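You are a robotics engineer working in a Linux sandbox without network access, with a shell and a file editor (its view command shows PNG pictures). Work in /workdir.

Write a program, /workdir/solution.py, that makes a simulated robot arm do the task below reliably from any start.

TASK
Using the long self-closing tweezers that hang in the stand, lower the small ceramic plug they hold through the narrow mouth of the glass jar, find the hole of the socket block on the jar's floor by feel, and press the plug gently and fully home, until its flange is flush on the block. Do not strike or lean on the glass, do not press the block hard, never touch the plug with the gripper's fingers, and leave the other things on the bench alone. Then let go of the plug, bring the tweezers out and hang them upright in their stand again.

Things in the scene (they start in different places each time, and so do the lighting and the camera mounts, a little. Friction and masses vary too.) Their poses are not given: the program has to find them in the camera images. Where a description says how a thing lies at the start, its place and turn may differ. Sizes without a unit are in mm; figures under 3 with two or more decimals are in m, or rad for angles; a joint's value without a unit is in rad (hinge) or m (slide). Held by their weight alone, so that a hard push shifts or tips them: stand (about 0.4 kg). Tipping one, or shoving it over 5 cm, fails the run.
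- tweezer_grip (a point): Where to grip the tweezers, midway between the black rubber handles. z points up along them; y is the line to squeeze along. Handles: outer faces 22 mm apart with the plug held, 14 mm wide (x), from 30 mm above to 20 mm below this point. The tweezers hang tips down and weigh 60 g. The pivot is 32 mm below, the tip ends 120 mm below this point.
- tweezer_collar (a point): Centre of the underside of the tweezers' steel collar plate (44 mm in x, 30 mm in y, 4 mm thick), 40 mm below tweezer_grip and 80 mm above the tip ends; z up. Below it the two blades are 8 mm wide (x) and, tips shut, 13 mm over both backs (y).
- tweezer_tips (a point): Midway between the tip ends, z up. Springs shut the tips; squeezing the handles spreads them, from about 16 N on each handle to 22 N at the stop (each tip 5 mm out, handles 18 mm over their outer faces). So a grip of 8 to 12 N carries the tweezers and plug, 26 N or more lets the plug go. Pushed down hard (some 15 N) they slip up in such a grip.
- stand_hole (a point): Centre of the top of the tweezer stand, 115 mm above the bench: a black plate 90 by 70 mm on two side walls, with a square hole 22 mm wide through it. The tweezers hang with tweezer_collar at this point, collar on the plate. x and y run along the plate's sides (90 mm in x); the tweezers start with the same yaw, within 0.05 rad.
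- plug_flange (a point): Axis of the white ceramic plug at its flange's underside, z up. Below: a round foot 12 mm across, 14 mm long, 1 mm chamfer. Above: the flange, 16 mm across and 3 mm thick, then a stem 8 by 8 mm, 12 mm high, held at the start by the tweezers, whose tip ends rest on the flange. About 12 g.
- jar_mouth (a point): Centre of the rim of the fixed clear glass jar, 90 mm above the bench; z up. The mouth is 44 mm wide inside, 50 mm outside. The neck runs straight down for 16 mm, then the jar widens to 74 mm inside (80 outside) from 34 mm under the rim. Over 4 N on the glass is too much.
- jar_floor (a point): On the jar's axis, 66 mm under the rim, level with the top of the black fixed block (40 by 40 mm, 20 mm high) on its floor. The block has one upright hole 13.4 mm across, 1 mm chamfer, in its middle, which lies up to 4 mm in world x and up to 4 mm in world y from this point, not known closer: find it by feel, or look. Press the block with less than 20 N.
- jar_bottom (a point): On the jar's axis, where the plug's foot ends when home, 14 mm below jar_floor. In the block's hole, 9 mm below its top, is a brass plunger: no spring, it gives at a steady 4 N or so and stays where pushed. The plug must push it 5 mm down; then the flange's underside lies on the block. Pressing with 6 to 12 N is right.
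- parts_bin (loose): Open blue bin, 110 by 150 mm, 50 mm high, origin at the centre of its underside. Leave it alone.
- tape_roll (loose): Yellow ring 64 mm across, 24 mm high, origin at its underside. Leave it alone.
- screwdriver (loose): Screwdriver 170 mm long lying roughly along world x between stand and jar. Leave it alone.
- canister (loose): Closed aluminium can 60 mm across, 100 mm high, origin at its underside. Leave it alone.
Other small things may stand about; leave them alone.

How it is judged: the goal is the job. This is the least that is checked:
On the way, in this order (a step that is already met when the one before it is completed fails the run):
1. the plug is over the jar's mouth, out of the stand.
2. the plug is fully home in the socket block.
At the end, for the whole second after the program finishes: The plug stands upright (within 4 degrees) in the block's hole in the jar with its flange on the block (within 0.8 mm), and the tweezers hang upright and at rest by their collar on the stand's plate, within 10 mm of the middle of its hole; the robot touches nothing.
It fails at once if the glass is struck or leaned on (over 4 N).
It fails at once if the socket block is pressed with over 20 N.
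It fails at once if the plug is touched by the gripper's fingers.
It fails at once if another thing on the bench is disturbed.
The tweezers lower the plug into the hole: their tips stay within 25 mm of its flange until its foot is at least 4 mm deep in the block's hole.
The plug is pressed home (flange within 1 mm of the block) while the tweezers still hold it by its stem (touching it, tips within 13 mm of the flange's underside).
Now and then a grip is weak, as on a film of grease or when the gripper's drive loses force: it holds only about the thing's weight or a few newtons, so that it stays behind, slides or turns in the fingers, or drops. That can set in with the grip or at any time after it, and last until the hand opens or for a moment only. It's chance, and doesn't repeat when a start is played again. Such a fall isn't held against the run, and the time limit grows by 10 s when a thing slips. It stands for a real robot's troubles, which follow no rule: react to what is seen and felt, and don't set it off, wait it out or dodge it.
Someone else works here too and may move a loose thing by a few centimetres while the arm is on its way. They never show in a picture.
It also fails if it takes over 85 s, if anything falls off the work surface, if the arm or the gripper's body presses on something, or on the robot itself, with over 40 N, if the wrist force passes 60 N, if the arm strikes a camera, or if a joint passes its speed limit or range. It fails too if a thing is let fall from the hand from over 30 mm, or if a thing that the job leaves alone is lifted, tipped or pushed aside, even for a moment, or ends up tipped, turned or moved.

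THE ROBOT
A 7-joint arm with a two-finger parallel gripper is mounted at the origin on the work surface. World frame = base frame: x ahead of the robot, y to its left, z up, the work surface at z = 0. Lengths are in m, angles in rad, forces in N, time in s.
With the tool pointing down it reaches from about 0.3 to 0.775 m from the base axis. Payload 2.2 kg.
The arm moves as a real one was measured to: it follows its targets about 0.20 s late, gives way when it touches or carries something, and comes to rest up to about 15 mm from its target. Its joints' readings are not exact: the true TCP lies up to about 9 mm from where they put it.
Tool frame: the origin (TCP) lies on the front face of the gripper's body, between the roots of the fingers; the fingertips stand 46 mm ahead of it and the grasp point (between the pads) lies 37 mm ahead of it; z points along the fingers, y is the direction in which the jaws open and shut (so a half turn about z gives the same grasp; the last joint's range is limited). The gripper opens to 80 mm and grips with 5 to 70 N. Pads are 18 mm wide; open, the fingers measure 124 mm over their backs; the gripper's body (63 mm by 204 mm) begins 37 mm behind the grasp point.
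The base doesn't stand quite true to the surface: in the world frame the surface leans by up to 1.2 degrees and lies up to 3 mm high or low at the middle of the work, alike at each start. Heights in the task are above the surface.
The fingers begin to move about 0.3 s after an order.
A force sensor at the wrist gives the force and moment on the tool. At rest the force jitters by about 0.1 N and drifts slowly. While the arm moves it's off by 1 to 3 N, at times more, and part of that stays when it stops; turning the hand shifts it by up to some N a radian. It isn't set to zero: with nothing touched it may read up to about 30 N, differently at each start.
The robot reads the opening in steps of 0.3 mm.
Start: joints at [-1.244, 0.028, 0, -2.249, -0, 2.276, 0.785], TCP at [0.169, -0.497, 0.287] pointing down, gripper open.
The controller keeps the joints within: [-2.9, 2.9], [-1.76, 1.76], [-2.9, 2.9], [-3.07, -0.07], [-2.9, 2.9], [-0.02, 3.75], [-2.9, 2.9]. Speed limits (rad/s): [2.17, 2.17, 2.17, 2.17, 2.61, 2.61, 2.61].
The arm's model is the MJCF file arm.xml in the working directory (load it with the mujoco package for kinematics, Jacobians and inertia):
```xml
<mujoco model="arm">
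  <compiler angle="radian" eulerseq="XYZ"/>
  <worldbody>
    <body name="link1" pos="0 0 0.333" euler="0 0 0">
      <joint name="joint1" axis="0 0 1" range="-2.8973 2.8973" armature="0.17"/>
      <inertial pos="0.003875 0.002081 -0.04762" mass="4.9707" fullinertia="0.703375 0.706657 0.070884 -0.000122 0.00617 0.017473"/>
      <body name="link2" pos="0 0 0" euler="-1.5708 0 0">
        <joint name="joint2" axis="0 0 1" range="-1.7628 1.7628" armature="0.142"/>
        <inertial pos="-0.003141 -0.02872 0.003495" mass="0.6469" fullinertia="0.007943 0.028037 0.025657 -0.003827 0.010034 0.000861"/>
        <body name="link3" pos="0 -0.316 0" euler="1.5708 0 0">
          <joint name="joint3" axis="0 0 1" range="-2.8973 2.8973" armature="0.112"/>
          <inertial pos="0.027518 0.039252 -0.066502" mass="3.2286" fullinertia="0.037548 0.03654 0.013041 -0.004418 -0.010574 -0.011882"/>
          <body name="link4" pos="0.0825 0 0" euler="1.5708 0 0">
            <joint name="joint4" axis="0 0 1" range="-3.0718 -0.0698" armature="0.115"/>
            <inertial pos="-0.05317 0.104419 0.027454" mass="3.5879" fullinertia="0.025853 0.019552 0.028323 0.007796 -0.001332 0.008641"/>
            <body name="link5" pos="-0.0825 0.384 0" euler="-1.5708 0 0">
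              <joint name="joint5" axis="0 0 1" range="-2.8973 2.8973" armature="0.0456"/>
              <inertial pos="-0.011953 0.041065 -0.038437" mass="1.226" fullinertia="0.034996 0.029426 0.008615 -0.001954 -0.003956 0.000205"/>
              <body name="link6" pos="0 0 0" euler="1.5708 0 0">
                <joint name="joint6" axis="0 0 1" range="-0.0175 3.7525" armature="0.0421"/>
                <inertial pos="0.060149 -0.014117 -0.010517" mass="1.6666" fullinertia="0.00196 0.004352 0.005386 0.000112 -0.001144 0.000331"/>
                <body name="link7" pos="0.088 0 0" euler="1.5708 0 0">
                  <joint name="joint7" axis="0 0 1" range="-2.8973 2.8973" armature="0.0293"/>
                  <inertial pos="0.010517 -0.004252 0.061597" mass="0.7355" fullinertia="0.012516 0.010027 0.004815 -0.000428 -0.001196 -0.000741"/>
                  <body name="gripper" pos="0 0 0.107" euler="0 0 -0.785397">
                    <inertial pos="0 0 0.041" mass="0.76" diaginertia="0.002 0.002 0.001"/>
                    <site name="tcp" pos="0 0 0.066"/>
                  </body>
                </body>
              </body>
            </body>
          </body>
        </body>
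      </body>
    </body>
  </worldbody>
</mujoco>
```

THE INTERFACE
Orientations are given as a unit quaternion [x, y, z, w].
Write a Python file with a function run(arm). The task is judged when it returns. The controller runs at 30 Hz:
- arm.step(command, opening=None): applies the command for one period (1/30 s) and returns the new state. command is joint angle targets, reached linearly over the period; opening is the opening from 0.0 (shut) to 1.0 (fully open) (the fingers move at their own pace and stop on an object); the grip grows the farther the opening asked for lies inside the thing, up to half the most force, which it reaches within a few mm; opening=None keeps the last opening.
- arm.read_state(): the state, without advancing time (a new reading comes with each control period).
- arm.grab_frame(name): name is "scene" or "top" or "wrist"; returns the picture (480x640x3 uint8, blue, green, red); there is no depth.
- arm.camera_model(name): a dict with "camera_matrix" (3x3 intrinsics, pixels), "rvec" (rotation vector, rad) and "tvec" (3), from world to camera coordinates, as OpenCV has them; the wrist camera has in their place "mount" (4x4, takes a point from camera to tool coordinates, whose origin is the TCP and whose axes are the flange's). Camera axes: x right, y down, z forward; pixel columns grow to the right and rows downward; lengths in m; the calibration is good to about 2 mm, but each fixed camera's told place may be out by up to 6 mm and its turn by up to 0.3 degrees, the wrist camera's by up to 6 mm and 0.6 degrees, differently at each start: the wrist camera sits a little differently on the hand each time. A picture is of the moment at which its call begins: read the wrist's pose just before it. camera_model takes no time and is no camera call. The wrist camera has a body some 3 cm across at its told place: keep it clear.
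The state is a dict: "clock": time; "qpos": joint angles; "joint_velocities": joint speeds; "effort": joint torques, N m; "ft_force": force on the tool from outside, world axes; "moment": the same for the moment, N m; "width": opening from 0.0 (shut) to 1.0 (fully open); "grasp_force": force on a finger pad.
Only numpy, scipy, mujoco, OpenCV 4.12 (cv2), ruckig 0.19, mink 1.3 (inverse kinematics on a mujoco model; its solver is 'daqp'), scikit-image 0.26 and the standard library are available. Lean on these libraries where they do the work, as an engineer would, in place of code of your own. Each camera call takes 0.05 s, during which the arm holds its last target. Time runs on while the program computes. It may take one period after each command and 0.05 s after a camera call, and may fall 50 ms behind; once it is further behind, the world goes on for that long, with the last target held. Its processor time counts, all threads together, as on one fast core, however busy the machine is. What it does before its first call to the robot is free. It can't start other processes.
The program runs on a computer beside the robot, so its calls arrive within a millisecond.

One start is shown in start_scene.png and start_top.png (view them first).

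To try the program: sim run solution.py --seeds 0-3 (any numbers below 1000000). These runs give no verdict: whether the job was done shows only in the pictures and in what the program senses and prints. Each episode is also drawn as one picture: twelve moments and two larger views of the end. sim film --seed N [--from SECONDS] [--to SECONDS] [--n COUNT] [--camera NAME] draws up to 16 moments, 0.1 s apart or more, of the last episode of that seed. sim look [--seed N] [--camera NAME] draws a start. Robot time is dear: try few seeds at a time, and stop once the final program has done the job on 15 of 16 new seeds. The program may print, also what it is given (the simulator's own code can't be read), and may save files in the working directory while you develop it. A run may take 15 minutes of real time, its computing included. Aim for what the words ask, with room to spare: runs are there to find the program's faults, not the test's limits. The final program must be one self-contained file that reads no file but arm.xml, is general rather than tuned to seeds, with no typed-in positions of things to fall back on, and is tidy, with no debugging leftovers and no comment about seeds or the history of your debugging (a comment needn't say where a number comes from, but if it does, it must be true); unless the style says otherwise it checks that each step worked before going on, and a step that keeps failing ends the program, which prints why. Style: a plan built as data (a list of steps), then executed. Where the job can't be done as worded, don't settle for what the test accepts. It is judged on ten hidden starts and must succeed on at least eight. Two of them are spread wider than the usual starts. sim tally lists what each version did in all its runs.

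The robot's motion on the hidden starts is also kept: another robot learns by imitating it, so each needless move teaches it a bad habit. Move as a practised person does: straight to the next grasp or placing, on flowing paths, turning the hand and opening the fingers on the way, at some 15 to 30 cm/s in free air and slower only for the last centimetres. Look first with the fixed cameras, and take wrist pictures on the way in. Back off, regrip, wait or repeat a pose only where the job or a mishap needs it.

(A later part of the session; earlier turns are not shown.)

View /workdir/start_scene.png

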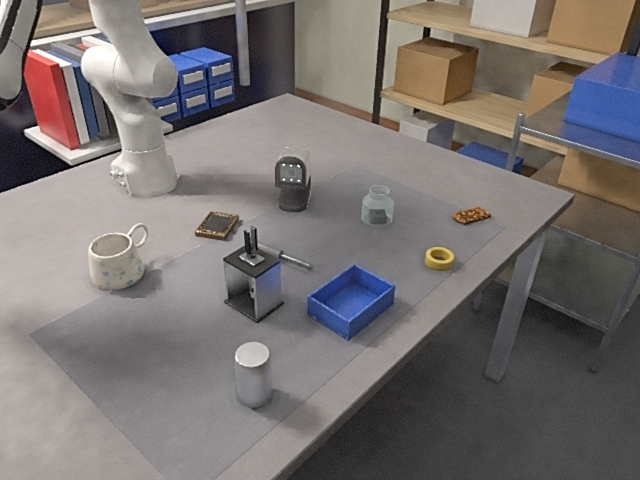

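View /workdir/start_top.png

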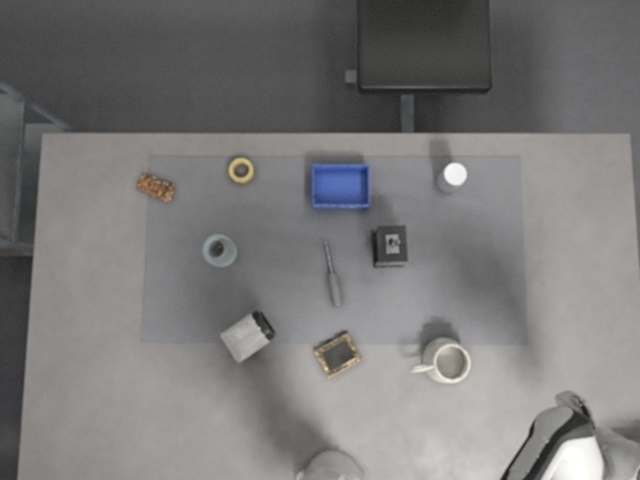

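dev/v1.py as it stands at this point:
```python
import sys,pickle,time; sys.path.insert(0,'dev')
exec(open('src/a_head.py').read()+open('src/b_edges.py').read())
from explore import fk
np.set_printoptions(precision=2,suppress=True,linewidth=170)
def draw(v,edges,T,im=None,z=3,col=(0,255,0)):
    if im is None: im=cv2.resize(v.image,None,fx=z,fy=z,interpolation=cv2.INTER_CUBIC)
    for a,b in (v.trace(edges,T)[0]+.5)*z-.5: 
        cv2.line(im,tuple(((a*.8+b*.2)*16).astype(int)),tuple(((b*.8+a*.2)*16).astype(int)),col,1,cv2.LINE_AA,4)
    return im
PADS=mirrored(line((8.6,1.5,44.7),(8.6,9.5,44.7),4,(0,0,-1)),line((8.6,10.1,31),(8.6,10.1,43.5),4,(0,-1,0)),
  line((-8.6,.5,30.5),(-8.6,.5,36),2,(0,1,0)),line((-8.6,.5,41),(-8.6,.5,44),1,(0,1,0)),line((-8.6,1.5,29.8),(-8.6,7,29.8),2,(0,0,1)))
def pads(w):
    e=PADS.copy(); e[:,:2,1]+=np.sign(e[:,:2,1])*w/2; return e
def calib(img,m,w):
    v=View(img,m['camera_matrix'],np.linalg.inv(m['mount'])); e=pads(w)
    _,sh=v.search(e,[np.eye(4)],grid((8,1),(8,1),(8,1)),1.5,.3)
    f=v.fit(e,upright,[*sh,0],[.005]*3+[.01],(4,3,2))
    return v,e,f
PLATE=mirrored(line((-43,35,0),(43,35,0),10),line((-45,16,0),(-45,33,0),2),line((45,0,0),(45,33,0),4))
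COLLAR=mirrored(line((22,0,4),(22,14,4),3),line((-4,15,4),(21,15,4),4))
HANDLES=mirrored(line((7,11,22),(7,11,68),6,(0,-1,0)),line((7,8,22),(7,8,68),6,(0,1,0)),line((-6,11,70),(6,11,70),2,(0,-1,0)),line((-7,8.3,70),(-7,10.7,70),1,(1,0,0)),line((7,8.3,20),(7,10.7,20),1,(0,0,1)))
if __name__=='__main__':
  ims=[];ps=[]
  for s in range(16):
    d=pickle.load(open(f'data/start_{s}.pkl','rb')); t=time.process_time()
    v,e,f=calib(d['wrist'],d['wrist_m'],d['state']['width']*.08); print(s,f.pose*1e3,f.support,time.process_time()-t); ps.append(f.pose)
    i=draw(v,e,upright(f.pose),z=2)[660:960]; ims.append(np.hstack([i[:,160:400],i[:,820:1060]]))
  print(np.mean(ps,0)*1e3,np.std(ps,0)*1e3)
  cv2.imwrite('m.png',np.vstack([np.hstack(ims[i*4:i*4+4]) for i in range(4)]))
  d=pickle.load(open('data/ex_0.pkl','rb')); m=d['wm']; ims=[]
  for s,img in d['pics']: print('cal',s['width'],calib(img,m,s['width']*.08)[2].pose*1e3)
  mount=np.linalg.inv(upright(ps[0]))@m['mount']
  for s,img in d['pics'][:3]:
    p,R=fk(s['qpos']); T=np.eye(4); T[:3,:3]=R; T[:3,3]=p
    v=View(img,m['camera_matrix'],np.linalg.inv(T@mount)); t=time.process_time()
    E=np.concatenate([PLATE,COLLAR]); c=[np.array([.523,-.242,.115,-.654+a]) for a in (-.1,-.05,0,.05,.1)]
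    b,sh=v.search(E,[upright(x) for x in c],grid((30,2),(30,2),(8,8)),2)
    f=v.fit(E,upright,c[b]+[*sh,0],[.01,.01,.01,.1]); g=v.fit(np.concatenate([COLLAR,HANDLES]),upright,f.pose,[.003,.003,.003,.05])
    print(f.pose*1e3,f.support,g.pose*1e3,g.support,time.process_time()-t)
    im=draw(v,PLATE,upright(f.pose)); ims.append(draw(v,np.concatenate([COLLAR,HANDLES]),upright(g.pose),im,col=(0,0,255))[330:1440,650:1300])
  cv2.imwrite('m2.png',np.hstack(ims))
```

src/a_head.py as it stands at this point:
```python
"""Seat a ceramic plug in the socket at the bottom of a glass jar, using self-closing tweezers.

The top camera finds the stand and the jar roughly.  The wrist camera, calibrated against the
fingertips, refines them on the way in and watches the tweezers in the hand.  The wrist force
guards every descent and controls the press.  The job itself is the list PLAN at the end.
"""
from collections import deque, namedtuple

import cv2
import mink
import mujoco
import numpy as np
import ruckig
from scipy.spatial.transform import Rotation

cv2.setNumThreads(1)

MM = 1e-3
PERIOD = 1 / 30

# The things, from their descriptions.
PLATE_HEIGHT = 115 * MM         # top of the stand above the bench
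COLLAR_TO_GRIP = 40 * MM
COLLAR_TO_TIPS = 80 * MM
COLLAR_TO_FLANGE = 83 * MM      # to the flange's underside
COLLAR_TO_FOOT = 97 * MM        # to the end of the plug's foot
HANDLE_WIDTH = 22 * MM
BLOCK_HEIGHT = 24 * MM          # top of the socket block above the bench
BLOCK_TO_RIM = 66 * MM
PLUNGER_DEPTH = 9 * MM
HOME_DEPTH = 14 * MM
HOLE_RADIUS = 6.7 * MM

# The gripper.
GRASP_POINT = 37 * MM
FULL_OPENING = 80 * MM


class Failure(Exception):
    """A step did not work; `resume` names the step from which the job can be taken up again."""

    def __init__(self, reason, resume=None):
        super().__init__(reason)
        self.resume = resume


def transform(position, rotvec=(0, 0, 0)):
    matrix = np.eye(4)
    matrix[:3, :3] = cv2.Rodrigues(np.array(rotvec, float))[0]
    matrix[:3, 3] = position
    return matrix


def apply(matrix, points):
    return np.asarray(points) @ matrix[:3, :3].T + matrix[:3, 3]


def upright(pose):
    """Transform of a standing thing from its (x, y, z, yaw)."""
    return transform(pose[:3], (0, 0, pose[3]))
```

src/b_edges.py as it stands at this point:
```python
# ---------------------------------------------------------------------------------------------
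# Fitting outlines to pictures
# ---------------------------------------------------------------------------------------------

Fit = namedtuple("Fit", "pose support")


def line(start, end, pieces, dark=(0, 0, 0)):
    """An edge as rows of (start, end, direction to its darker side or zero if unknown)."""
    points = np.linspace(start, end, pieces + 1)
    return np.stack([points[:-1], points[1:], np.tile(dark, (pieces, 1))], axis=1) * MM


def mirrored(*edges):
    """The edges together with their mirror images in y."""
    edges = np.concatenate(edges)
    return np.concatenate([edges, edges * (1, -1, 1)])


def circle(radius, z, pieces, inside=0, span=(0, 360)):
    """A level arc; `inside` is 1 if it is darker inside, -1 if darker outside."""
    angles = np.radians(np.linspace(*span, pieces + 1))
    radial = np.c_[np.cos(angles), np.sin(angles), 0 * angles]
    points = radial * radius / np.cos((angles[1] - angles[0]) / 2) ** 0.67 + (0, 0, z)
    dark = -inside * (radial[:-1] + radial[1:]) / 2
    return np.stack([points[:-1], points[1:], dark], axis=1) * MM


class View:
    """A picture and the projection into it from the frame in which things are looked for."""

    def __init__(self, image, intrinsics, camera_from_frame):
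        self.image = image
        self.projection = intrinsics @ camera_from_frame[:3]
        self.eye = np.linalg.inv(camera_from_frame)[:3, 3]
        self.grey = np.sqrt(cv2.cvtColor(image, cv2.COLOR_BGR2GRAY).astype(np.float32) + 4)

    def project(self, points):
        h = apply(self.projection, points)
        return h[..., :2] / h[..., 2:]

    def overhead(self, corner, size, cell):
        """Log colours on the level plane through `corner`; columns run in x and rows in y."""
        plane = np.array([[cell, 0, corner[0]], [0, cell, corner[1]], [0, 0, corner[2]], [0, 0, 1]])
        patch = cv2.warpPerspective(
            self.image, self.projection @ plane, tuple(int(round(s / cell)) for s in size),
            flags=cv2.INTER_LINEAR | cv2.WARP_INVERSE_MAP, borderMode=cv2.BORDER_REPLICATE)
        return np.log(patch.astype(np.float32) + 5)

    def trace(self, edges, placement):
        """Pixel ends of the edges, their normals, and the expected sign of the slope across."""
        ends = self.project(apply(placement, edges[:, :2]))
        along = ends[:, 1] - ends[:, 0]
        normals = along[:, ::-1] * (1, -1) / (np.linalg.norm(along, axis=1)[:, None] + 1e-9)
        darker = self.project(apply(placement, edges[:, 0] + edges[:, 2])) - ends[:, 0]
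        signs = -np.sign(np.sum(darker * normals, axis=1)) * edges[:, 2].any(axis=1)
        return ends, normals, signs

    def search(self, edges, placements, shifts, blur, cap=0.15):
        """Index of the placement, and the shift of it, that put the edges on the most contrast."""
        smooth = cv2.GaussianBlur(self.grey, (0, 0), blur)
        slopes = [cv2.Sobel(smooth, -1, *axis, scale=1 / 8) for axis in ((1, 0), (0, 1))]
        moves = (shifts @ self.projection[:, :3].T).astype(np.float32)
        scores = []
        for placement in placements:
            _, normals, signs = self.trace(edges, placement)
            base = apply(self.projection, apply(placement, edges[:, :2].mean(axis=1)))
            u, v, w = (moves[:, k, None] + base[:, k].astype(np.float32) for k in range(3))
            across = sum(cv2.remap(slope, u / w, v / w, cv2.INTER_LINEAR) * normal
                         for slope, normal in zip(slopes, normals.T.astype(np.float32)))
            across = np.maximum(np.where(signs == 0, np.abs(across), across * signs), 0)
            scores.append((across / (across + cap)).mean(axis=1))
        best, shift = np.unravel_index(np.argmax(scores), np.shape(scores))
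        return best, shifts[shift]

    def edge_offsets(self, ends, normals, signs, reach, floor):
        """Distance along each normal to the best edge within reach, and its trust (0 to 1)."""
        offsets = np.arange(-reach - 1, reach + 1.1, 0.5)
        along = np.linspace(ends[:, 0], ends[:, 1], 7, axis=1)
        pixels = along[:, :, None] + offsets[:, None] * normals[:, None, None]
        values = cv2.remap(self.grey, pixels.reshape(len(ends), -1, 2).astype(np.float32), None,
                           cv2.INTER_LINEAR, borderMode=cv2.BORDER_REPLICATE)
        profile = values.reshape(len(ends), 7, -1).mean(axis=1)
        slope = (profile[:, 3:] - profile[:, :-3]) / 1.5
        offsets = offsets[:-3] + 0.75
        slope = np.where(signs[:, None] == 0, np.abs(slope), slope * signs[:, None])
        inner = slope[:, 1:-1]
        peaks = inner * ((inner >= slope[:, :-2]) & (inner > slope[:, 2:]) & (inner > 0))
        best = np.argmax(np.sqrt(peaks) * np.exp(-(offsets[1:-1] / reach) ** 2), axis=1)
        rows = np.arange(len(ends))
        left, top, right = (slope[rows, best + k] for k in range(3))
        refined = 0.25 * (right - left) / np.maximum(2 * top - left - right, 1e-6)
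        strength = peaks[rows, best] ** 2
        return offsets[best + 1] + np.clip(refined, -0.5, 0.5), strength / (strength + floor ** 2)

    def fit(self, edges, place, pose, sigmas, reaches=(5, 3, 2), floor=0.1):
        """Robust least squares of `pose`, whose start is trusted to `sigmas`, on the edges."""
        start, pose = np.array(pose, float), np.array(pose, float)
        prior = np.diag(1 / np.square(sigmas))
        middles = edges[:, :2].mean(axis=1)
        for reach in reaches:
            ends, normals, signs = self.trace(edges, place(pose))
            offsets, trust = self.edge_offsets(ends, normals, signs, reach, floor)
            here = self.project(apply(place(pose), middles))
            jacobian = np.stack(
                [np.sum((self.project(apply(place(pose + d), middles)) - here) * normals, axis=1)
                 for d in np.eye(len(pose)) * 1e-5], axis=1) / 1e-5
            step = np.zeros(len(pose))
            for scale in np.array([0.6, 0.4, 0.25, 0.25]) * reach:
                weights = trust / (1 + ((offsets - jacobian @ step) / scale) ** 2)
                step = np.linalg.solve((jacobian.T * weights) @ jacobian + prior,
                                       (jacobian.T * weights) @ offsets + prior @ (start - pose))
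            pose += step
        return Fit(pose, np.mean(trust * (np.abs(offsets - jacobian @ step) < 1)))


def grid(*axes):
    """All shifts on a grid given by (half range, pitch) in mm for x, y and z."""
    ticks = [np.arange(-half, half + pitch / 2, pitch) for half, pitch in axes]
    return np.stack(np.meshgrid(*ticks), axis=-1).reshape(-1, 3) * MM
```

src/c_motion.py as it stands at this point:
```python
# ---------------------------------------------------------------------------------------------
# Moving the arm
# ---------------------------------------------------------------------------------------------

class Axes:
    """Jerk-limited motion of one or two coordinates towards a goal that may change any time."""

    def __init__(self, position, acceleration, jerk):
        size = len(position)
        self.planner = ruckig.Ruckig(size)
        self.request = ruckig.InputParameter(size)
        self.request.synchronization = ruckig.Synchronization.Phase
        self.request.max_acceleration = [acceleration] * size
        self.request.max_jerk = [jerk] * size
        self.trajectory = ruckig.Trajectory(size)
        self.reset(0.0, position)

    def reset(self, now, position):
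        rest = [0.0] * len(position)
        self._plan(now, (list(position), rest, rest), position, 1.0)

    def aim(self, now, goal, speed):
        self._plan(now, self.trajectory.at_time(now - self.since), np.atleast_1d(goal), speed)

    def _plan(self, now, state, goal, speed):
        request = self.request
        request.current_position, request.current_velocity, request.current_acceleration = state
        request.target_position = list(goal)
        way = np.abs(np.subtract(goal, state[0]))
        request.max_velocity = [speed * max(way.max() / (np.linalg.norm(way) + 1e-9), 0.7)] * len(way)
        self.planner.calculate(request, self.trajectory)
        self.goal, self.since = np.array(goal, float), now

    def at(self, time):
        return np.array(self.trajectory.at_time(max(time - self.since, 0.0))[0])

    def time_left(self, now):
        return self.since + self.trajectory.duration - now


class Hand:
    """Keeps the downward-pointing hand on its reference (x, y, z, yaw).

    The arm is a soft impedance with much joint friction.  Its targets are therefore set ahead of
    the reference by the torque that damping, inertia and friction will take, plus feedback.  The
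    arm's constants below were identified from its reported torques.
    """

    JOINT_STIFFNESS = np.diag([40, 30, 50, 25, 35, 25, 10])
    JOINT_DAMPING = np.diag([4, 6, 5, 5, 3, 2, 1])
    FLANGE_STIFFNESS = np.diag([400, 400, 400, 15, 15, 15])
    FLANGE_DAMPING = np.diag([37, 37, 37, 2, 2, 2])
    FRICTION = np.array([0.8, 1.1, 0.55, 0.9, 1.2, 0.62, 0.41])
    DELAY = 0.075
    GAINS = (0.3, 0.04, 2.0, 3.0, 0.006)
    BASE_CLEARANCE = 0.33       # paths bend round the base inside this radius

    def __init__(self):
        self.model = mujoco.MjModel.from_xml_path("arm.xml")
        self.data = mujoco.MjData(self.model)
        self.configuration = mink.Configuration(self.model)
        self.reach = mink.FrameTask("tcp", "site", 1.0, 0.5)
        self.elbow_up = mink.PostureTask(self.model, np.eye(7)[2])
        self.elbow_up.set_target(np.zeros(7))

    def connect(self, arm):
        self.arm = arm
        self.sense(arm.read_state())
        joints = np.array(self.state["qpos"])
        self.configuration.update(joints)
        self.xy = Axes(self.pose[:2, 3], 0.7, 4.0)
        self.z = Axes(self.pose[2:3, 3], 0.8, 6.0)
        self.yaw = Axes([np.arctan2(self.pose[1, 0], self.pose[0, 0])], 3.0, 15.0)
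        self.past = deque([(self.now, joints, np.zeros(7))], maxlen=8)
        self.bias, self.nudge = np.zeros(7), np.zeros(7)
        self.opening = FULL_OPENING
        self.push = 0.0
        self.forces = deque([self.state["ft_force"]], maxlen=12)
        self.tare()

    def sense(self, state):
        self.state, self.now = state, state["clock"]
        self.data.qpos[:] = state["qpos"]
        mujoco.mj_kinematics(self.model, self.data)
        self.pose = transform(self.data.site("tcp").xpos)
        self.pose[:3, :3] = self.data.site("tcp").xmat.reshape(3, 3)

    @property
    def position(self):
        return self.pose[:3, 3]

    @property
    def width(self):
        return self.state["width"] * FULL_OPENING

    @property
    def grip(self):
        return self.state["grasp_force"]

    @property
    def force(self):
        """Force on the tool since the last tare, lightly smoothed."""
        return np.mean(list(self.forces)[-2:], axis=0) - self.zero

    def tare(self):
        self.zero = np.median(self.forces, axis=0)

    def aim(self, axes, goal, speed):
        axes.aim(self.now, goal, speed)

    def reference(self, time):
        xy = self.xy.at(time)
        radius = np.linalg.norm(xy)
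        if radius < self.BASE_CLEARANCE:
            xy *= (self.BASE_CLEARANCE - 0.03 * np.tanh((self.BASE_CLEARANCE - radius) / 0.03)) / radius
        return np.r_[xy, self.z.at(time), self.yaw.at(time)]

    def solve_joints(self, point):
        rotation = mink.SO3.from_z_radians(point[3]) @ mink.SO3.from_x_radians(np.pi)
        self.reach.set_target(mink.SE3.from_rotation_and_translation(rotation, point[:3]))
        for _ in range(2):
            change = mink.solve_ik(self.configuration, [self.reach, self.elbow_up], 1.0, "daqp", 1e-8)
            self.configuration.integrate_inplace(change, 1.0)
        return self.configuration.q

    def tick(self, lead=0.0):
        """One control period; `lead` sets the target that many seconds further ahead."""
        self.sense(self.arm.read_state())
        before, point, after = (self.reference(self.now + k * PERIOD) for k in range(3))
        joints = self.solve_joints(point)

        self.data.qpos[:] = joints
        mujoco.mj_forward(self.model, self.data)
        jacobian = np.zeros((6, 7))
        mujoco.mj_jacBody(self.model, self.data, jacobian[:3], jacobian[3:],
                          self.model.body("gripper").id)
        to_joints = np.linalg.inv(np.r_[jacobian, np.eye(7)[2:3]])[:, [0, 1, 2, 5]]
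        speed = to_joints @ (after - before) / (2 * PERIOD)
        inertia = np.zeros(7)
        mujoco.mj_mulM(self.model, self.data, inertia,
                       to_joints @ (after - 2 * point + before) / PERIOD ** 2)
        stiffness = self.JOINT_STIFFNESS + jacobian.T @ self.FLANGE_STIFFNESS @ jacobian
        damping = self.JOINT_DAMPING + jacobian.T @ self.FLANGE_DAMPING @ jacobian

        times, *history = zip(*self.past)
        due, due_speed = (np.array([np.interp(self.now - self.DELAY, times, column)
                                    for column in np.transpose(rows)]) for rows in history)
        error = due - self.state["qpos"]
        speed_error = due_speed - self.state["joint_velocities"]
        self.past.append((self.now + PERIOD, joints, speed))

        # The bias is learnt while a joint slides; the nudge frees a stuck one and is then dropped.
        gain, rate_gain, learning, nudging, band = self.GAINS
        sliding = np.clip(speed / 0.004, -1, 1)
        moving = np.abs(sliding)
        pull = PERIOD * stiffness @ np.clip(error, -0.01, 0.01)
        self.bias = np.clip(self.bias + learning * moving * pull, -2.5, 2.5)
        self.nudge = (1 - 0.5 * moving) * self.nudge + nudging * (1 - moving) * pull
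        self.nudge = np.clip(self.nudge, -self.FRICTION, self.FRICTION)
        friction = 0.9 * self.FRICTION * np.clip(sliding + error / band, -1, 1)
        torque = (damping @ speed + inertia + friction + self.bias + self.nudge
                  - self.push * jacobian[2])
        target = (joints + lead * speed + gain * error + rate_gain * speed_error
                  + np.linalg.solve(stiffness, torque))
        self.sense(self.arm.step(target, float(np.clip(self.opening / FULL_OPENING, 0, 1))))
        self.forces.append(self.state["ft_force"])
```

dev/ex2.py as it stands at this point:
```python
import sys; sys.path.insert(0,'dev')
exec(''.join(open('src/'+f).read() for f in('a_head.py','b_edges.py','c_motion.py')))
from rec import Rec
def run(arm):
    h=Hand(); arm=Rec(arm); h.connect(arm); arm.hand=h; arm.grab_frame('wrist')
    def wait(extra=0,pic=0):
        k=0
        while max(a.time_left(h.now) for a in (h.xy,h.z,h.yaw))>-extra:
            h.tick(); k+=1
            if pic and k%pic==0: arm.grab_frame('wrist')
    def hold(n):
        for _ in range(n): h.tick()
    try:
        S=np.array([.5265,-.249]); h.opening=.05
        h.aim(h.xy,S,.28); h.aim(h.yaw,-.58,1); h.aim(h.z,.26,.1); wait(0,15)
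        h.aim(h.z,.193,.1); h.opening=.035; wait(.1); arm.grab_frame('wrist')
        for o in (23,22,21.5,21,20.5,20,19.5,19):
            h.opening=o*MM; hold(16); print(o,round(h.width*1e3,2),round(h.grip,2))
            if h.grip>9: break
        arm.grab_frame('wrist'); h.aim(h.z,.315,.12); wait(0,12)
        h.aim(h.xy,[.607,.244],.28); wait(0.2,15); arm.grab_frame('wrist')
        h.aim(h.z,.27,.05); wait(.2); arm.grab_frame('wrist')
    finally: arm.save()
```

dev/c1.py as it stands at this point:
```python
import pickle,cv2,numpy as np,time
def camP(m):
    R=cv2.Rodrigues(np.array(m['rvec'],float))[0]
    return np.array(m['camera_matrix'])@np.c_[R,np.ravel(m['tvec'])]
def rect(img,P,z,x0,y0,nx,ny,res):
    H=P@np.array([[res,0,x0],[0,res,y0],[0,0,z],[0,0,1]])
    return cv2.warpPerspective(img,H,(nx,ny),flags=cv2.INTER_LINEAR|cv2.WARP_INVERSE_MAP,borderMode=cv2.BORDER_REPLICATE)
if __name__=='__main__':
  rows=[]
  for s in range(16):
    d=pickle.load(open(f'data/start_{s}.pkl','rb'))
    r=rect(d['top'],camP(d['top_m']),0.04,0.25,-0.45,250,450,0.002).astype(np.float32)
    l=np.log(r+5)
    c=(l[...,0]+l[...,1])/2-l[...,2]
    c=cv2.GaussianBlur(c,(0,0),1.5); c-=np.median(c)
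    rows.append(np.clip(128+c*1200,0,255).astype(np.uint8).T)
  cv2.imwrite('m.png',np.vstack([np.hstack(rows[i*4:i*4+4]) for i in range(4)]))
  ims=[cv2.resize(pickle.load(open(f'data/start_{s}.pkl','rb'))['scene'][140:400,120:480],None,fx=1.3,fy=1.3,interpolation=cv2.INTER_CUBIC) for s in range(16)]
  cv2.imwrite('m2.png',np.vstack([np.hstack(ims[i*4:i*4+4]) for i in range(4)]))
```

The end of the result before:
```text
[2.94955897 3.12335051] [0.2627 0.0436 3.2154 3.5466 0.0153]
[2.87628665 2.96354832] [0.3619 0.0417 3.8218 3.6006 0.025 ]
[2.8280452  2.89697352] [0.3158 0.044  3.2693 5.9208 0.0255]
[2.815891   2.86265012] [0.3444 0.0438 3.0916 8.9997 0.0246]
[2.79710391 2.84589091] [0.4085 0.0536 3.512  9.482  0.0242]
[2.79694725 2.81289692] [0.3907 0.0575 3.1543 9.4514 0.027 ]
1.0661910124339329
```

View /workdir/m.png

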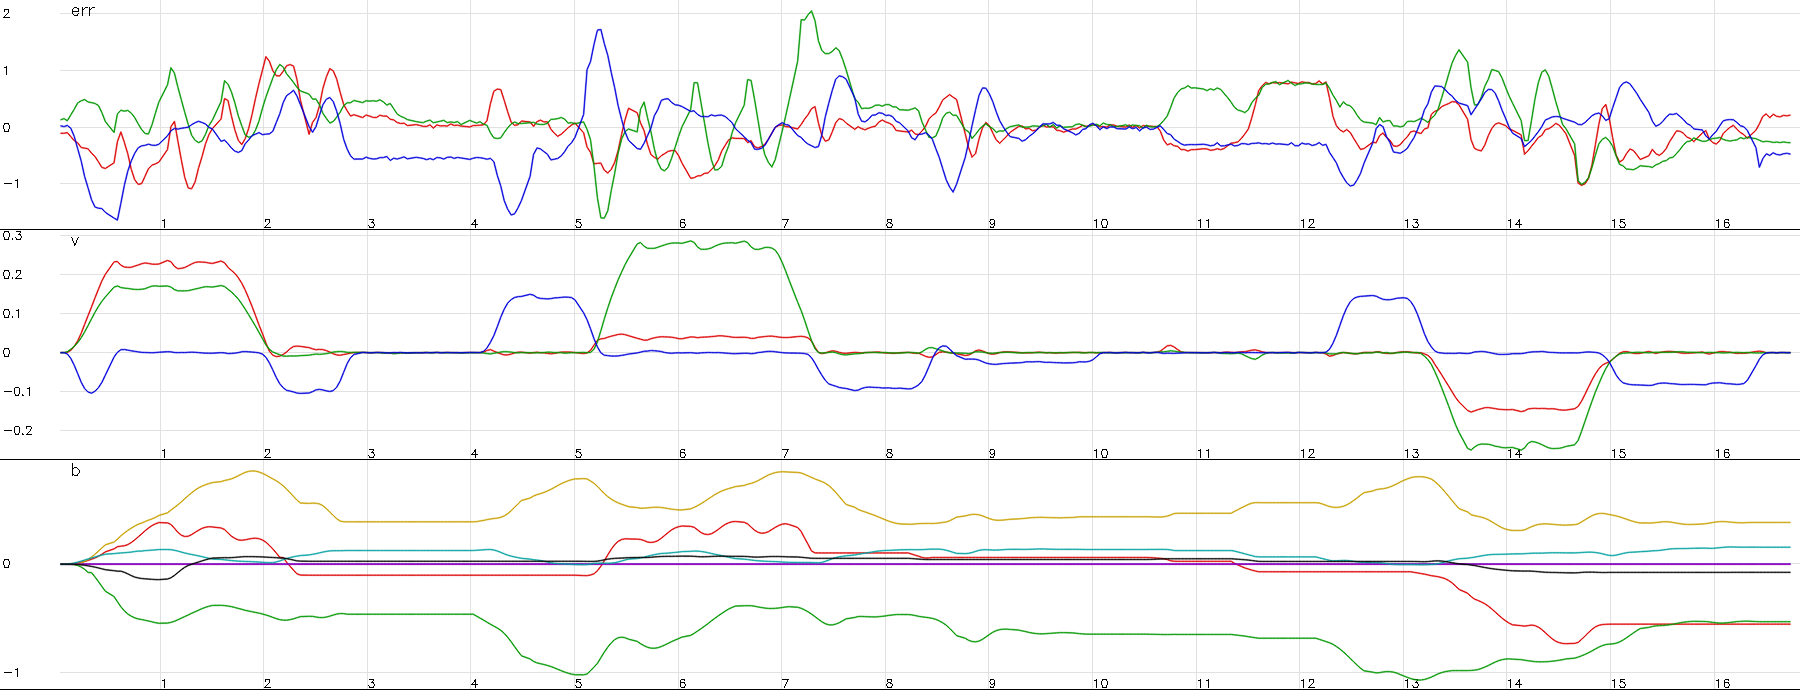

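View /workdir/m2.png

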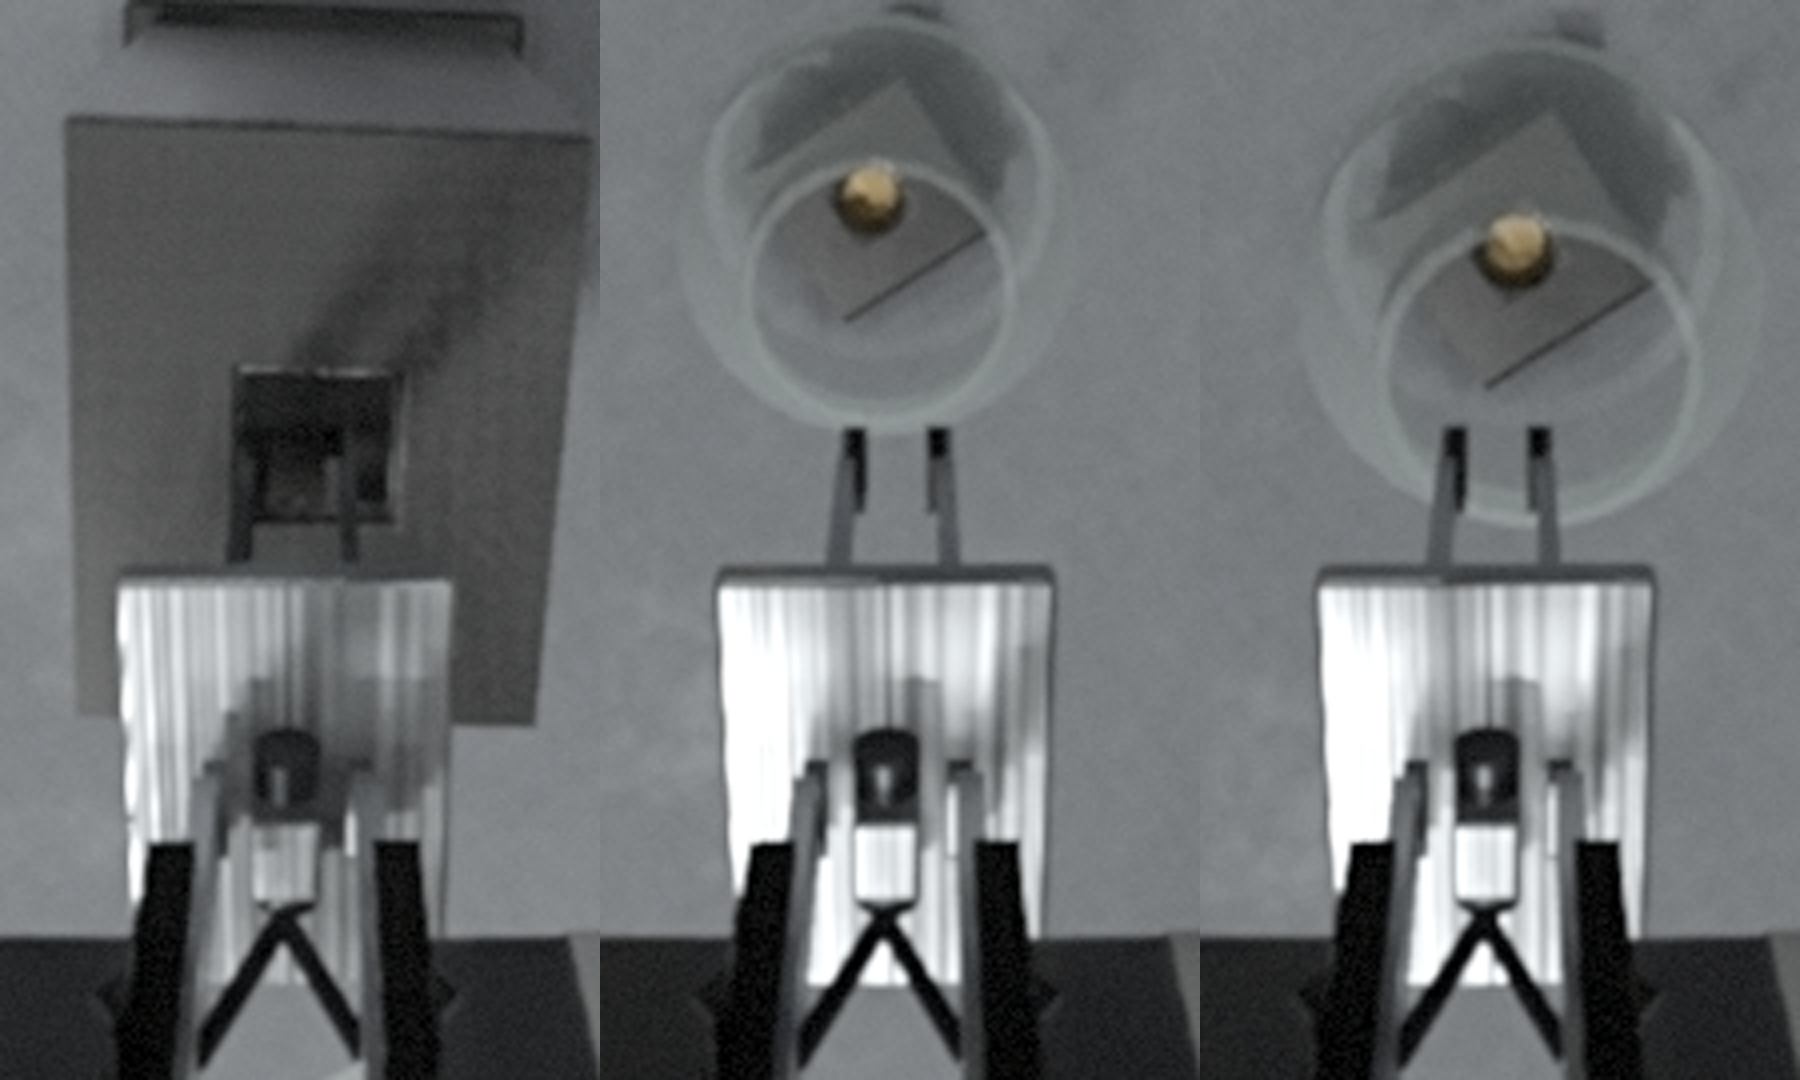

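```bash
cd /workdir; python - <<'E'
s=open('src/a_head.py').read()
a=s.index('def transform(')
s=s[:a]+'''def placed(pose):
    """Transform for (x, y, z, yaw, pitch, roll); angles left out are zero."""
    matrix = np.eye(4)
    matrix[:3, :3] = Rotation.from_euler("ZYX", np.r_[pose[3:], np.zeros(6 - len(pose))]).as_matrix()
    matrix[:3, 3] = pose[:3]
    return matrix


def pose_of(matrix):
    return np.r_[matrix[:3, 3], Rotation.from_matrix(matrix[:3, :3]).as_euler("ZYX")]


def apply(matrix, points):
    return np.asarray(points) @ matrix[:3, :3].T + matrix[:3, 3]


# The "hand frame" used throughout is the tool frame turned over, so that its z points up.
TURN_OVER = np.diag([1.0, -1.0, -1.0, 1.0])


'''
s=s.replace('''COLLAR_TO_GRIP = 40 * MM
COLLAR_TO_TIPS = 80 * MM
COLLAR_TO_FLANGE = 83 * MM      # to the flange's underside
COLLAR_TO_FOOT = 97 * MM        # to the end of the plug's foot
''','''GRIP_TO_COLLAR = 40 * MM        # lengths down the tweezers from their grip point
GRIP_TO_TIPS = 120 * MM
GRIP_TO_FOOT = 137 * MM         # to the end of the held plug's foot
''')
open('src/a_head.py','w').write(s)

s=open('src/b_edges.py').read()
s=s.replace('def fit(self, edges, place, pose,','def fit(self, edges, pose,').replace('place(pose','placed(pose')
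s=s.replace('''    def search(self, edges, placements, shifts, blur, cap=0.15):
        """Index of the placement, and the shift of it, that put the edges on the most contrast."""''','''    def search(self, edges, poses, shifts, blur, cap=0.15):
        """The one of `poses`, moved by one of `shifts`, that puts the edges on the most contrast."""''').replace('for placement in placements:','for placement in map(placed, poses):').replace("        return best, shifts[shift]\n","        return np.r_[poses[best][:3] + shifts[shift], poses[best][3:]]\n")
s=s.replace('''    def overhead(''','''    def on_level(self, pixel, z):
        """The point at height z that is seen at `pixel`."""
        ray = np.linalg.solve(self.projection[:, :3], [*pixel, 1])
        return self.eye + ray * (z - self.eye[2]) / ray[2]

    def overhead(''')
open('src/b_edges.py','w').write(s)

s=open('src/c_motion.py').read()
s=s.replace('''    def reset(self, now, position):
        rest = [0.0] * len(position)
        self._plan(now, (list(position), rest, rest), position, 1.0)

    def aim(self, now, goal, speed):
        self._plan(now, self.trajectory.at_time(now - self.since), np.atleast_1d(goal), speed)

    def _plan(self, now, state, goal, speed):
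''','''    def reset(self, now, position, velocity=0.0):
        """Jump to `position`, and stay there or go on from it at `velocity`."""
        state = list(position), [velocity] * len(position), [0.0] * len(position)
        self._plan(now, state, np.add(position, velocity), abs(velocity) or 1.0, 0.0)

    def aim(self, now, goal, speed, final_velocity=0.0):
        state = self.trajectory.at_time(now - self.since)
        self._plan(now, state, np.atleast_1d(goal), speed, final_velocity)

    def _plan(self, now, state, goal, speed, final_velocity):
''').replace("        request.target_position = list(goal)\n","        request.target_position = list(goal)\n        request.target_velocity = [final_velocity] * len(goal)\n")
s=s.replace("        request.max_velocity = [speed * max(way.max() / (np.linalg.norm(way) + 1e-9), 0.7)] * len(way)\n","        share = way.max() / np.linalg.norm(way) if way.any() else 1.0\n        request.max_velocity = [speed * share] * len(goal)\n")
s=s.replace("(x, y, z, yaw).","(x, y, z, yaw, pitch).").replace("    GAINS = (0.3, 0.04, 2.0, 3.0, 0.006)\n","")
s=s.replace("        self.yaw = Axes([np.arctan2(self.pose[1, 0], self.pose[0, 0])], 3.0, 15.0)\n","        self.yaw = Axes(pose_of(self.pose)[3:4], 3.0, 15.0)\n        self.pitch = Axes([0.0], 1.0, 6.0)\n")
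s=s.replace('''        self.pose = transform(self.data.site("tcp").xpos)
        self.pose[:3, :3] = self.data.site("tcp").xmat.reshape(3, 3)
''','''        self.pose = np.eye(4)
        self.pose[:3, 3] = self.data.site("tcp").xpos
        self.pose[:3, :3] = self.data.site("tcp").xmat.reshape(3, 3) @ TURN_OVER[:3, :3]
''')
s=s.replace('''    def aim(self, axes, goal, speed):
        axes.aim(self.now, goal, speed)

''','')
s=s.replace("self.yaw.at(time)]","self.yaw.at(time), self.pitch.at(time)]")
s=s.replace('''        rotation = mink.SO3.from_z_radians(point[3]) @ mink.SO3.from_x_radians(np.pi)
        self.reach.set_target(mink.SE3.from_rotation_and_translation(rotation, point[:3]))
''','''        self.reach.set_target(mink.SE3.from_matrix(placed(point) @ TURN_OVER))
''')
a=s.index('        to_joints = np.lin'); b=s.index('        speed = to_joints')
s=s[:a]+'''        at_tcp = np.zeros((7, 7))
        mujoco.mj_jacSite(self.model, self.data, at_tcp[:3], at_tcp[3:6], self.model.site("tcp").id)
        at_tcp[6, 2] = 1.0
        inverse = np.linalg.inv(at_tcp)
        to_joints = np.c_[inverse[:, [0, 1, 2, 5]], inverse[:, 3:6] @ placed(point)[:3, 1]]
'''+s[b:]
a=s.index('        gain, rate_gain'); b=s.index('        self.sense(self.arm.step')
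s=s[:a]+'''        sliding = np.clip(speed / 0.004, -1, 1)
        moving = np.abs(sliding)
        pull = PERIOD * stiffness @ np.clip(error, -0.01, 0.01) * self.insist
        self.bias = np.clip(self.bias + 3.0 * moving * pull, -2.5, 2.5)
        self.nudge = (1 - 0.5 * moving) * self.nudge + 7.0 * (1 - moving) * pull
        self.nudge = np.clip(self.nudge, -self.FRICTION, self.FRICTION)
        torque = (damping @ speed + inertia + 0.9 * self.FRICTION * sliding + self.bias + self.nudge
                  - self.push * at_tcp[2])
        target = (joints + lead * speed + 0.4 * error + 0.05 * speed_error
                  + np.linalg.solve(stiffness, torque))
'''+s[b:]
s=s.replace("        self.push = 0.0\n","        self.push = 0.0         # force added downwards\n        self.insist = True      # whether lasting errors are worked off; not wanted in contact\n")
s=s.replace('''    def reference(''','''    def halt(self):
        """Drop the motion under way and stay where the hand is."""
        self.xy.reset(self.now, self.position[:2])
        self.z.reset(self.now, self.position[2:])

    def reference(''')
open('src/c_motion.py','w').write(s)
E
cat > src/d_things.py <<'E'
# ---------------------------------------------------------------------------------------------
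# Finding the things (outlines are in mm)
# ---------------------------------------------------------------------------------------------

# A fingertip's black pad in the hand frame, with y counted from its gripping face.
PAD = np.concatenate([
    line((8.6, 1.5, -44.7), (8.6, 8.5, -44.7), 4, (0, 0, 1)),
    line((8.6, 8.9, -43.5), (8.6, 8.9, -31), 4, (0, -1, 0)),
    line((-8.6, 0, -36), (-8.6, 0, -31), 2, (0, 1, 0)),
    line((-8.6, 0, -44), (-8.6, 0, -41), 1, (0, 1, 0)),
    line((-8.6, 1.5, -30.8), (-8.6, 7, -30.8), 2, (0, 0, -1))])

# The stand's plate about stand_hole.  The edge below the camera merges with the plate's side
# face, so it serves the search but not the fit.
PLATE = mirrored(line((-43, 35, 0), (43, 35, 0), 10), line((-45, 14, 0), (-45, 34, 0), 4))
PLATE_FRONT = mirrored(line((45, 0, -2), (45, 33, -2), 4))
PLATE_HOLE = mirrored(line((-4, 11, 0), (10, 11, 0), 2), line((11, 0, 0), (11, 10, 0), 2))

# The tweezers and the held plug about tweezer_grip.
COLLAR = mirrored(line((22, 0, -36), (22, 14, -36), 4), line((-2, 15, -36), (21, 15, -36), 4))
HANDLES = mirrored(line((7, 11, -19), (7, 11, 28), 8, (0, -1, 0)),
                   line((7, 7.2, -19), (7, 7.2, 28), 8, (0, 1, 0)),
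                   *[line((7, 7.6, -20), (7, 10.6, -20), 1, (0, 0, 1))] * 3)
HANDLE_TOPS = mirrored(line((-6, 11, 30), (6, 11, 30), 2, (0, -1, 0)),
                       line((-7, 8, 30), (-7, 10.6, 30), 1, (1, 0, 0)))
TIPS = mirrored(*[line((4, 4.5, -120), (4, 6, -120), 1, (0, 0, 1))] * 2,
                line((4, 6.5, -119), (4, 6.5, -107), 1, (0, -1, 0)))
PLUG = np.concatenate([circle(8, -121, 3, -1, (50, 130)), circle(8, -121, 3, -1, (230, 310)),
                       circle(6, -136, 4, -1, (-55, 55))])

# The jar about jar_floor, and the block about the mouth of its hole.
RIM = np.concatenate([circle(22, 66, 24, 1), circle(25, 66, 24, -1)])

BENCH_CORNER = (0.2, -0.55)     # the part of the bench that is searched: the arm's reach
BENCH_SIZE = (0.6, 1.1)


def fixed_view(arm, name):
    model = arm.camera_model(name)
    extrinsics = np.c_[cv2.Rodrigues(np.array(model["rvec"], float))[0], np.ravel(model["tvec"])]
    return View(arm.grab_frame(name), np.array(model["camera_matrix"]),
                np.r_[extrinsics, [[0, 0, 0, 1]]])


def calibrate_mount(image, intrinsics, mount, width):
    """The hand-from-camera transform that puts the pads where the picture shows them."""
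    pad = PAD.copy()
    pad[:, :2, 1] += width / 2
    pads = mirrored(pad)
    view = View(image, intrinsics, np.linalg.inv(mount))
    pose = view.search(pads, [np.zeros(4)], grid((10, 1), (9, 1), (10, 1)), 1.5, 0.3)
    fit = view.fit(pads, pose, [5 * MM] * 3 + [0.01], (4, 3, 2))
    return Fit(np.linalg.inv(placed(fit.pose)) @ mount, fit.support)


def ring_around(values, radius):
    """The map shifted by `radius` cells in ten directions."""
    turns = np.arange(10) * np.pi / 5
    return np.array([cv2.warpAffine(values, np.float32([[1, 0, dx], [0, 1, dy]]), values.shape[::-1],
                                    borderMode=cv2.BORDER_REPLICATE)
                     for dx, dy in radius * np.c_[np.cos(turns), np.sin(turns)]])


def spot_plunger(view, corner, size, cell):
    """The best small brass spot on a dark block with even surroundings, and its score."""
    colours = view.overhead(corner, size, cell)
    warmth = colours[..., 2] - colours[..., :2].mean(axis=2)
    warmth = cv2.GaussianBlur(warmth, (0, 0), 3.6 * MM / cell)
    ring = ring_around(warmth, 28 * MM / cell)
    score = warmth - ring.max(axis=0) - 0.5 * np.ptp(ring, axis=0)
    score -= np.maximum(ring.mean(axis=0) - np.median(warmth) - 0.03, 0)
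    _, best, _, (column, row) = cv2.minMaxLoc(score)
    return np.add(corner, (column * cell, row * cell, 0)), best


def spot_stand(top, scene):
    """Pose of the dark plate with the bright collar in its middle that both cameras agree on."""
    cell, yaws = 3 * MM, np.radians(np.arange(-90, 90, 7.5))
    brightness = top.overhead((*BENCH_CORNER, PLATE_HEIGHT), BENCH_SIZE, cell).max(axis=2)
    x, y = np.meshgrid(*[np.arange(-22, 23) * cell] * 2)

    def frame(yaw, outer, inner):
        u, v = np.abs(x * np.cos(yaw) + y * np.sin(yaw)), np.abs(y * np.cos(yaw) - x * np.sin(yaw))
        masks = [np.clip(0.5 - np.maximum(u - a * MM, v - b * MM) / cell, 0, 1)
                 for a, b in (outer, inner)]
        return (masks[0] - masks[1]) / np.sum(masks[0] - masks[1])

    scores = np.array([
        cv2.filter2D(brightness, -1, (frame(yaw, (22, 15), (10, 15)) + frame(yaw, (53, 43), (45, 35)))
                     / 2 - frame(yaw, (45, 35), (22, 15)), borderType=cv2.BORDER_REPLICATE)
        for yaw in yaws])
    peaks, candidates = scores.max(axis=0), []
    plate = np.concatenate([PLATE, PLATE_FRONT])
    collar = COLLAR + np.array([[0, 0, GRIP_TO_COLLAR]] * 2 + [[0, 0, 0]])
    for _ in range(4):
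        _, score, _, (column, row) = cv2.minMaxLoc(peaks)
        cv2.circle(peaks, (column, row), 15, -1.0, -1)
        pose = np.r_[np.add(BENCH_CORNER, (column * cell, row * cell)), PLATE_HEIGHT,
                     yaws[np.argmax(scores[:, row, column])]]
        outline = np.concatenate([plate, collar])
        aside = scene.search(outline, [pose + (0, 0, 0, turn) for turn in (-0.13, 0, 0.13)],
                             grid((18, 2), (18, 2), (0, 1)), 0.8, 0.3)
        support = scene.fit(outline, aside, [5 * MM] * 3 + [0.1], (2, 2), 0.3).support
        candidates.append(Fit(pose, score * support))
    return max(candidates, key=lambda candidate: candidate.support)


def fit_stand(view, guess, spread, with_collar):
    """The stand from close by, searched up to `spread` mm from the guess."""
    middle = COLLAR + np.array([[0, 0, GRIP_TO_COLLAR]] * 2 + [[0, 0, 0]]) if with_collar else PLATE_HOLE
    outline = np.concatenate([PLATE, middle])
    if spread:
        poses = [guess + (0, 0, 0, turn) for turn in (-0.14, -0.07, 0, 0.07, 0.14)]
        guess = view.search(np.concatenate([outline, PLATE_FRONT]), poses,
                            grid((spread, 3), (spread, 3), (8, 8)), 2.5)
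    return view.fit(outline, guess, [10 * MM] * 3 + [0.1])


def brass_centre(view, hole):
    """The mouth of the hole at the given height, from the part of the plunger seen through it."""
    cell, half = 0.5 * MM, 14 * MM
    for _ in range(2):
        middle = hole - (0, 0, PLUNGER_DEPTH / 2)
        colours = np.exp(view.overhead(middle - (half, half, 0), (2 * half, 2 * half), cell))
        brass = cv2.GaussianBlur(colours[..., 2] - colours[..., 0], (0, 0), 1.5)
        brass -= np.median(brass)
        moments = cv2.moments(np.clip(brass / brass.max() - 0.3, 0, 0.25))
        hole = hole + np.r_[np.array([moments["m10"], moments["m01"]]) / moments["m00"] * cell - half, 0]
    return hole, brass.max()


E
cat > dev/v4.py <<'E'
import sys,pickle,time; sys.path.insert(0,'dev')
exec(''.join(open('src/'+f).read() for f in('a_head.py','b_edges.py','c_motion.py','d_things.py')).replace("        candidates.append(Fit(pose, score * support))","        candidates.append(Fit(pose, score * support)); print('   ',pose,round(score,2),round(support,2),end='')"))
np.set_printoptions(precision=3,suppress=True,linewidth=170)
class A:
    def __init__(s,d): s.d=d
    def grab_frame(s,n): return s.d[n]
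    def camera_model(s,n): return s.d[n+'_m']
for s in range(16):
    a=A(pickle.load(open(f'data/start_{s}.pkl','rb'))); t=time.process_time()
    top,sc=fixed_view(a,'top'),fixed_view(a,'scene'); f=spot_stand(top,sc); t1=time.process_time()
    print('\n',s,f.pose,spot_plunger(top,(*BENCH_CORNER,.02),BENCH_SIZE,.003),round(t1-t,3),round(time.process_time()-t1,3))
E
python dev/v4.py
```

```text
    [ 0.524 -0.241  0.115 -0.654] 0.28 0.95    [0.368 0.182 0.115 0.524] 0.22 0.59    [ 0.731 -0.244  0.115 -1.047] 0.18 0.17    [0.749 0.227 0.115 0.785] 0.17 0.13
 0 [ 0.524 -0.241  0.115 -0.654] (array([0.608, 0.245, 0.02 ]), 0.1496901661157608) 0.126 0.007
    [0.593 0.248 0.115 0.262] 0.3 0.83    [0.374 0.2   0.115 0.654] 0.21 0.56    [ 0.752 -0.271  0.115 -0.654] 0.17 0.23    [0.77  0.251 0.115 0.524] 0.15 0.4
 1 [0.593 0.248 0.115 0.262] (array([ 0.611, -0.166,  0.02 ]), 0.12082633376121521) 0.082 0.006
    [ 0.599 -0.268  0.115  0.   ] 0.36 0.86    [ 0.353  0.179  0.115 -0.916] 0.25 0.71    [ 0.296 -0.295  0.115  1.047] 0.22 0.23    [ 0.392  0.209  0.115 -0.916] 0.2 0.47
 2 [ 0.599 -0.268  0.115  0.   ] (array([0.587, 0.341, 0.02 ]), 0.17160643637180328) 0.08 0.006
    [0.416 0.293 0.115 0.393] 0.34 0.96    [0.437 0.221 0.115 0.393] 0.3 0.52    [0.734 0.044 0.115 0.   ] 0.2 0.08    [ 0.758  0.251  0.115 -1.309] 0.18 0.25
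 3 [0.416 0.293 0.115 0.393] (array([ 0.527, -0.19 ,  0.02 ]), 0.15195304155349731) 0.08 0.006
    [ 0.521 -0.184  0.115 -0.131] 0.36 0.8    [ 0.326 -0.265  0.115 -1.571] 0.19 0.36    [ 0.779 -0.298  0.115  1.44 ] 0.16 0.2    [ 0.521 -0.115  0.115 -0.131] 0.15 0.26
 4 [ 0.521 -0.184  0.115 -0.131] (array([0.473, 0.203, 0.02 ]), 0.1446244716644287) 0.079 0.005
    [0.395 0.26  0.115 0.   ] 0.31 0.94    [ 0.305 -0.304  0.115  0.524] 0.21 0.23    [0.401 0.185 0.115 0.   ] 0.18 0.41    [0.719 0.239 0.115 0.131] 0.16 0.13
 5 [0.395 0.26  0.115 0.   ] (array([ 0.644, -0.256,  0.02 ]), 0.10327069461345673) 0.081 0.005
    [ 0.494 -0.163  0.115 -0.393] 0.33 0.84    [ 0.32  -0.286  0.115 -0.262] 0.17 0.32    [ 0.743 -0.31   0.115  0.131] 0.15 0.2    [ 0.737  0.299  0.115 -1.178] 0.13 0.13
 6 [ 0.494 -0.163  0.115 -0.393] (array([0.488, 0.176, 0.02 ]), 0.06535042077302933) 0.08 0.005
    [0.425 0.215 0.115 0.   ] 0.32 0.93    [0.425 0.143 0.115 0.   ] 0.25 0.39    [ 0.731  0.218  0.115 -0.654] 0.18 0.08    [ 0.281 -0.289  0.115  0.393] 0.16 0.23
 7 [0.425 0.215 0.115 0.   ] (array([ 0.557, -0.097,  0.02 ]), 0.13734367489814758) 0.082 0.006
    [ 0.632 -0.268  0.115  0.131] 0.37 0.82    [0.377 0.188 0.115 0.654] 0.23 0.55    [ 0.614 -0.193  0.115  0.   ] 0.21 0.18    [ 0.404  0.134  0.115 -1.047] 0.2 0.65
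 8 [ 0.632 -0.268  0.115  0.131] (array([0.584, 0.272, 0.02 ]), 0.1396006941795349) 0.083 0.006
    [0.506 0.251 0.115 0.393] 0.41 0.89    [0.521 0.182 0.115 0.393] 0.17 0.54    [ 0.797  0.275  0.115 -1.571] 0.17 0.36    [ 0.308 -0.295  0.115 -1.44 ] 0.16 0.34
 9 [0.506 0.251 0.115 0.393] (array([ 0.653, -0.298,  0.02 ]), 0.08180201798677444) 0.083 0.005
    [ 0.632 -0.187  0.115  0.   ] 0.3 0.89    [ 0.761 -0.322  0.115 -0.916] 0.17 0.3    [0.773 0.284 0.115 1.178] 0.15 0.37    [ 0.317 -0.289  0.115 -0.654] 0.15 0.37
 10 [ 0.632 -0.187  0.115  0.   ] (array([0.497, 0.095, 0.02 ]), 0.14445538818836212) 0.084 0.006
    [ 0.368 -0.307  0.115 -0.785] 0.41 0.91    [0.374 0.191 0.115 0.654] 0.23 0.51    [ 0.398  0.137  0.115 -0.916] 0.21 0.7    [ 0.422 -0.253  0.115 -0.785] 0.16 0.22
 11 [ 0.368 -0.307  0.115 -0.785] (array([0.476, 0.383, 0.02 ]), 0.11352195590734482) 0.085 0.007
    [ 0.542  0.173  0.115 -0.524] 0.4 0.94    [ 0.773 -0.274  0.115  1.309] 0.17 0.11    [0.716 0.314 0.115 0.654] 0.17 0.13    [0.512 0.107 0.115 1.44 ] 0.16 0.42
 12 [ 0.542  0.173  0.115 -0.524] (array([ 0.425, -0.103,  0.02 ]), 0.16280072927474976) 0.084 0.006
    [ 0.524  0.275  0.115 -0.131] 0.33 0.95    [ 0.302 -0.304  0.115  0.262] 0.17 0.31    [ 0.785 -0.214  0.115 -1.571] 0.15 0.26    [0.74  0.029 0.115 0.   ] 0.13 0.12
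 13 [ 0.524  0.275  0.115 -0.131] (array([ 0.584, -0.28 ,  0.02 ]), 0.11120928823947906) 0.083 0.006
    [0.608 0.161 0.115 0.   ] 0.32 0.86    [ 0.752 -0.334  0.115 -0.916] 0.23 0.12    [ 0.725  0.035  0.115 -1.309] 0.22 0.44    [ 0.71   0.101  0.115 -1.309] 0.21 0.27
 14 [0.608 0.161 0.115 0.   ] (array([ 0.497, -0.169,  0.02 ]), 0.14479553699493408) 0.082 0.006
    [ 0.554 -0.211  0.115 -0.131] 0.21 0.78    [ 0.779 -0.274  0.115 -1.44 ] 0.17 0.16    [ 0.284 -0.265  0.115 -0.654] 0.15 0.24    [ 0.683  0.083  0.115 -1.309] 0.13 0.04
 15 [ 0.554 -0.211  0.115 -0.131] (array([0.443, 0.212, 0.02 ]), 0.09838402271270752) 0.084 0.006
```

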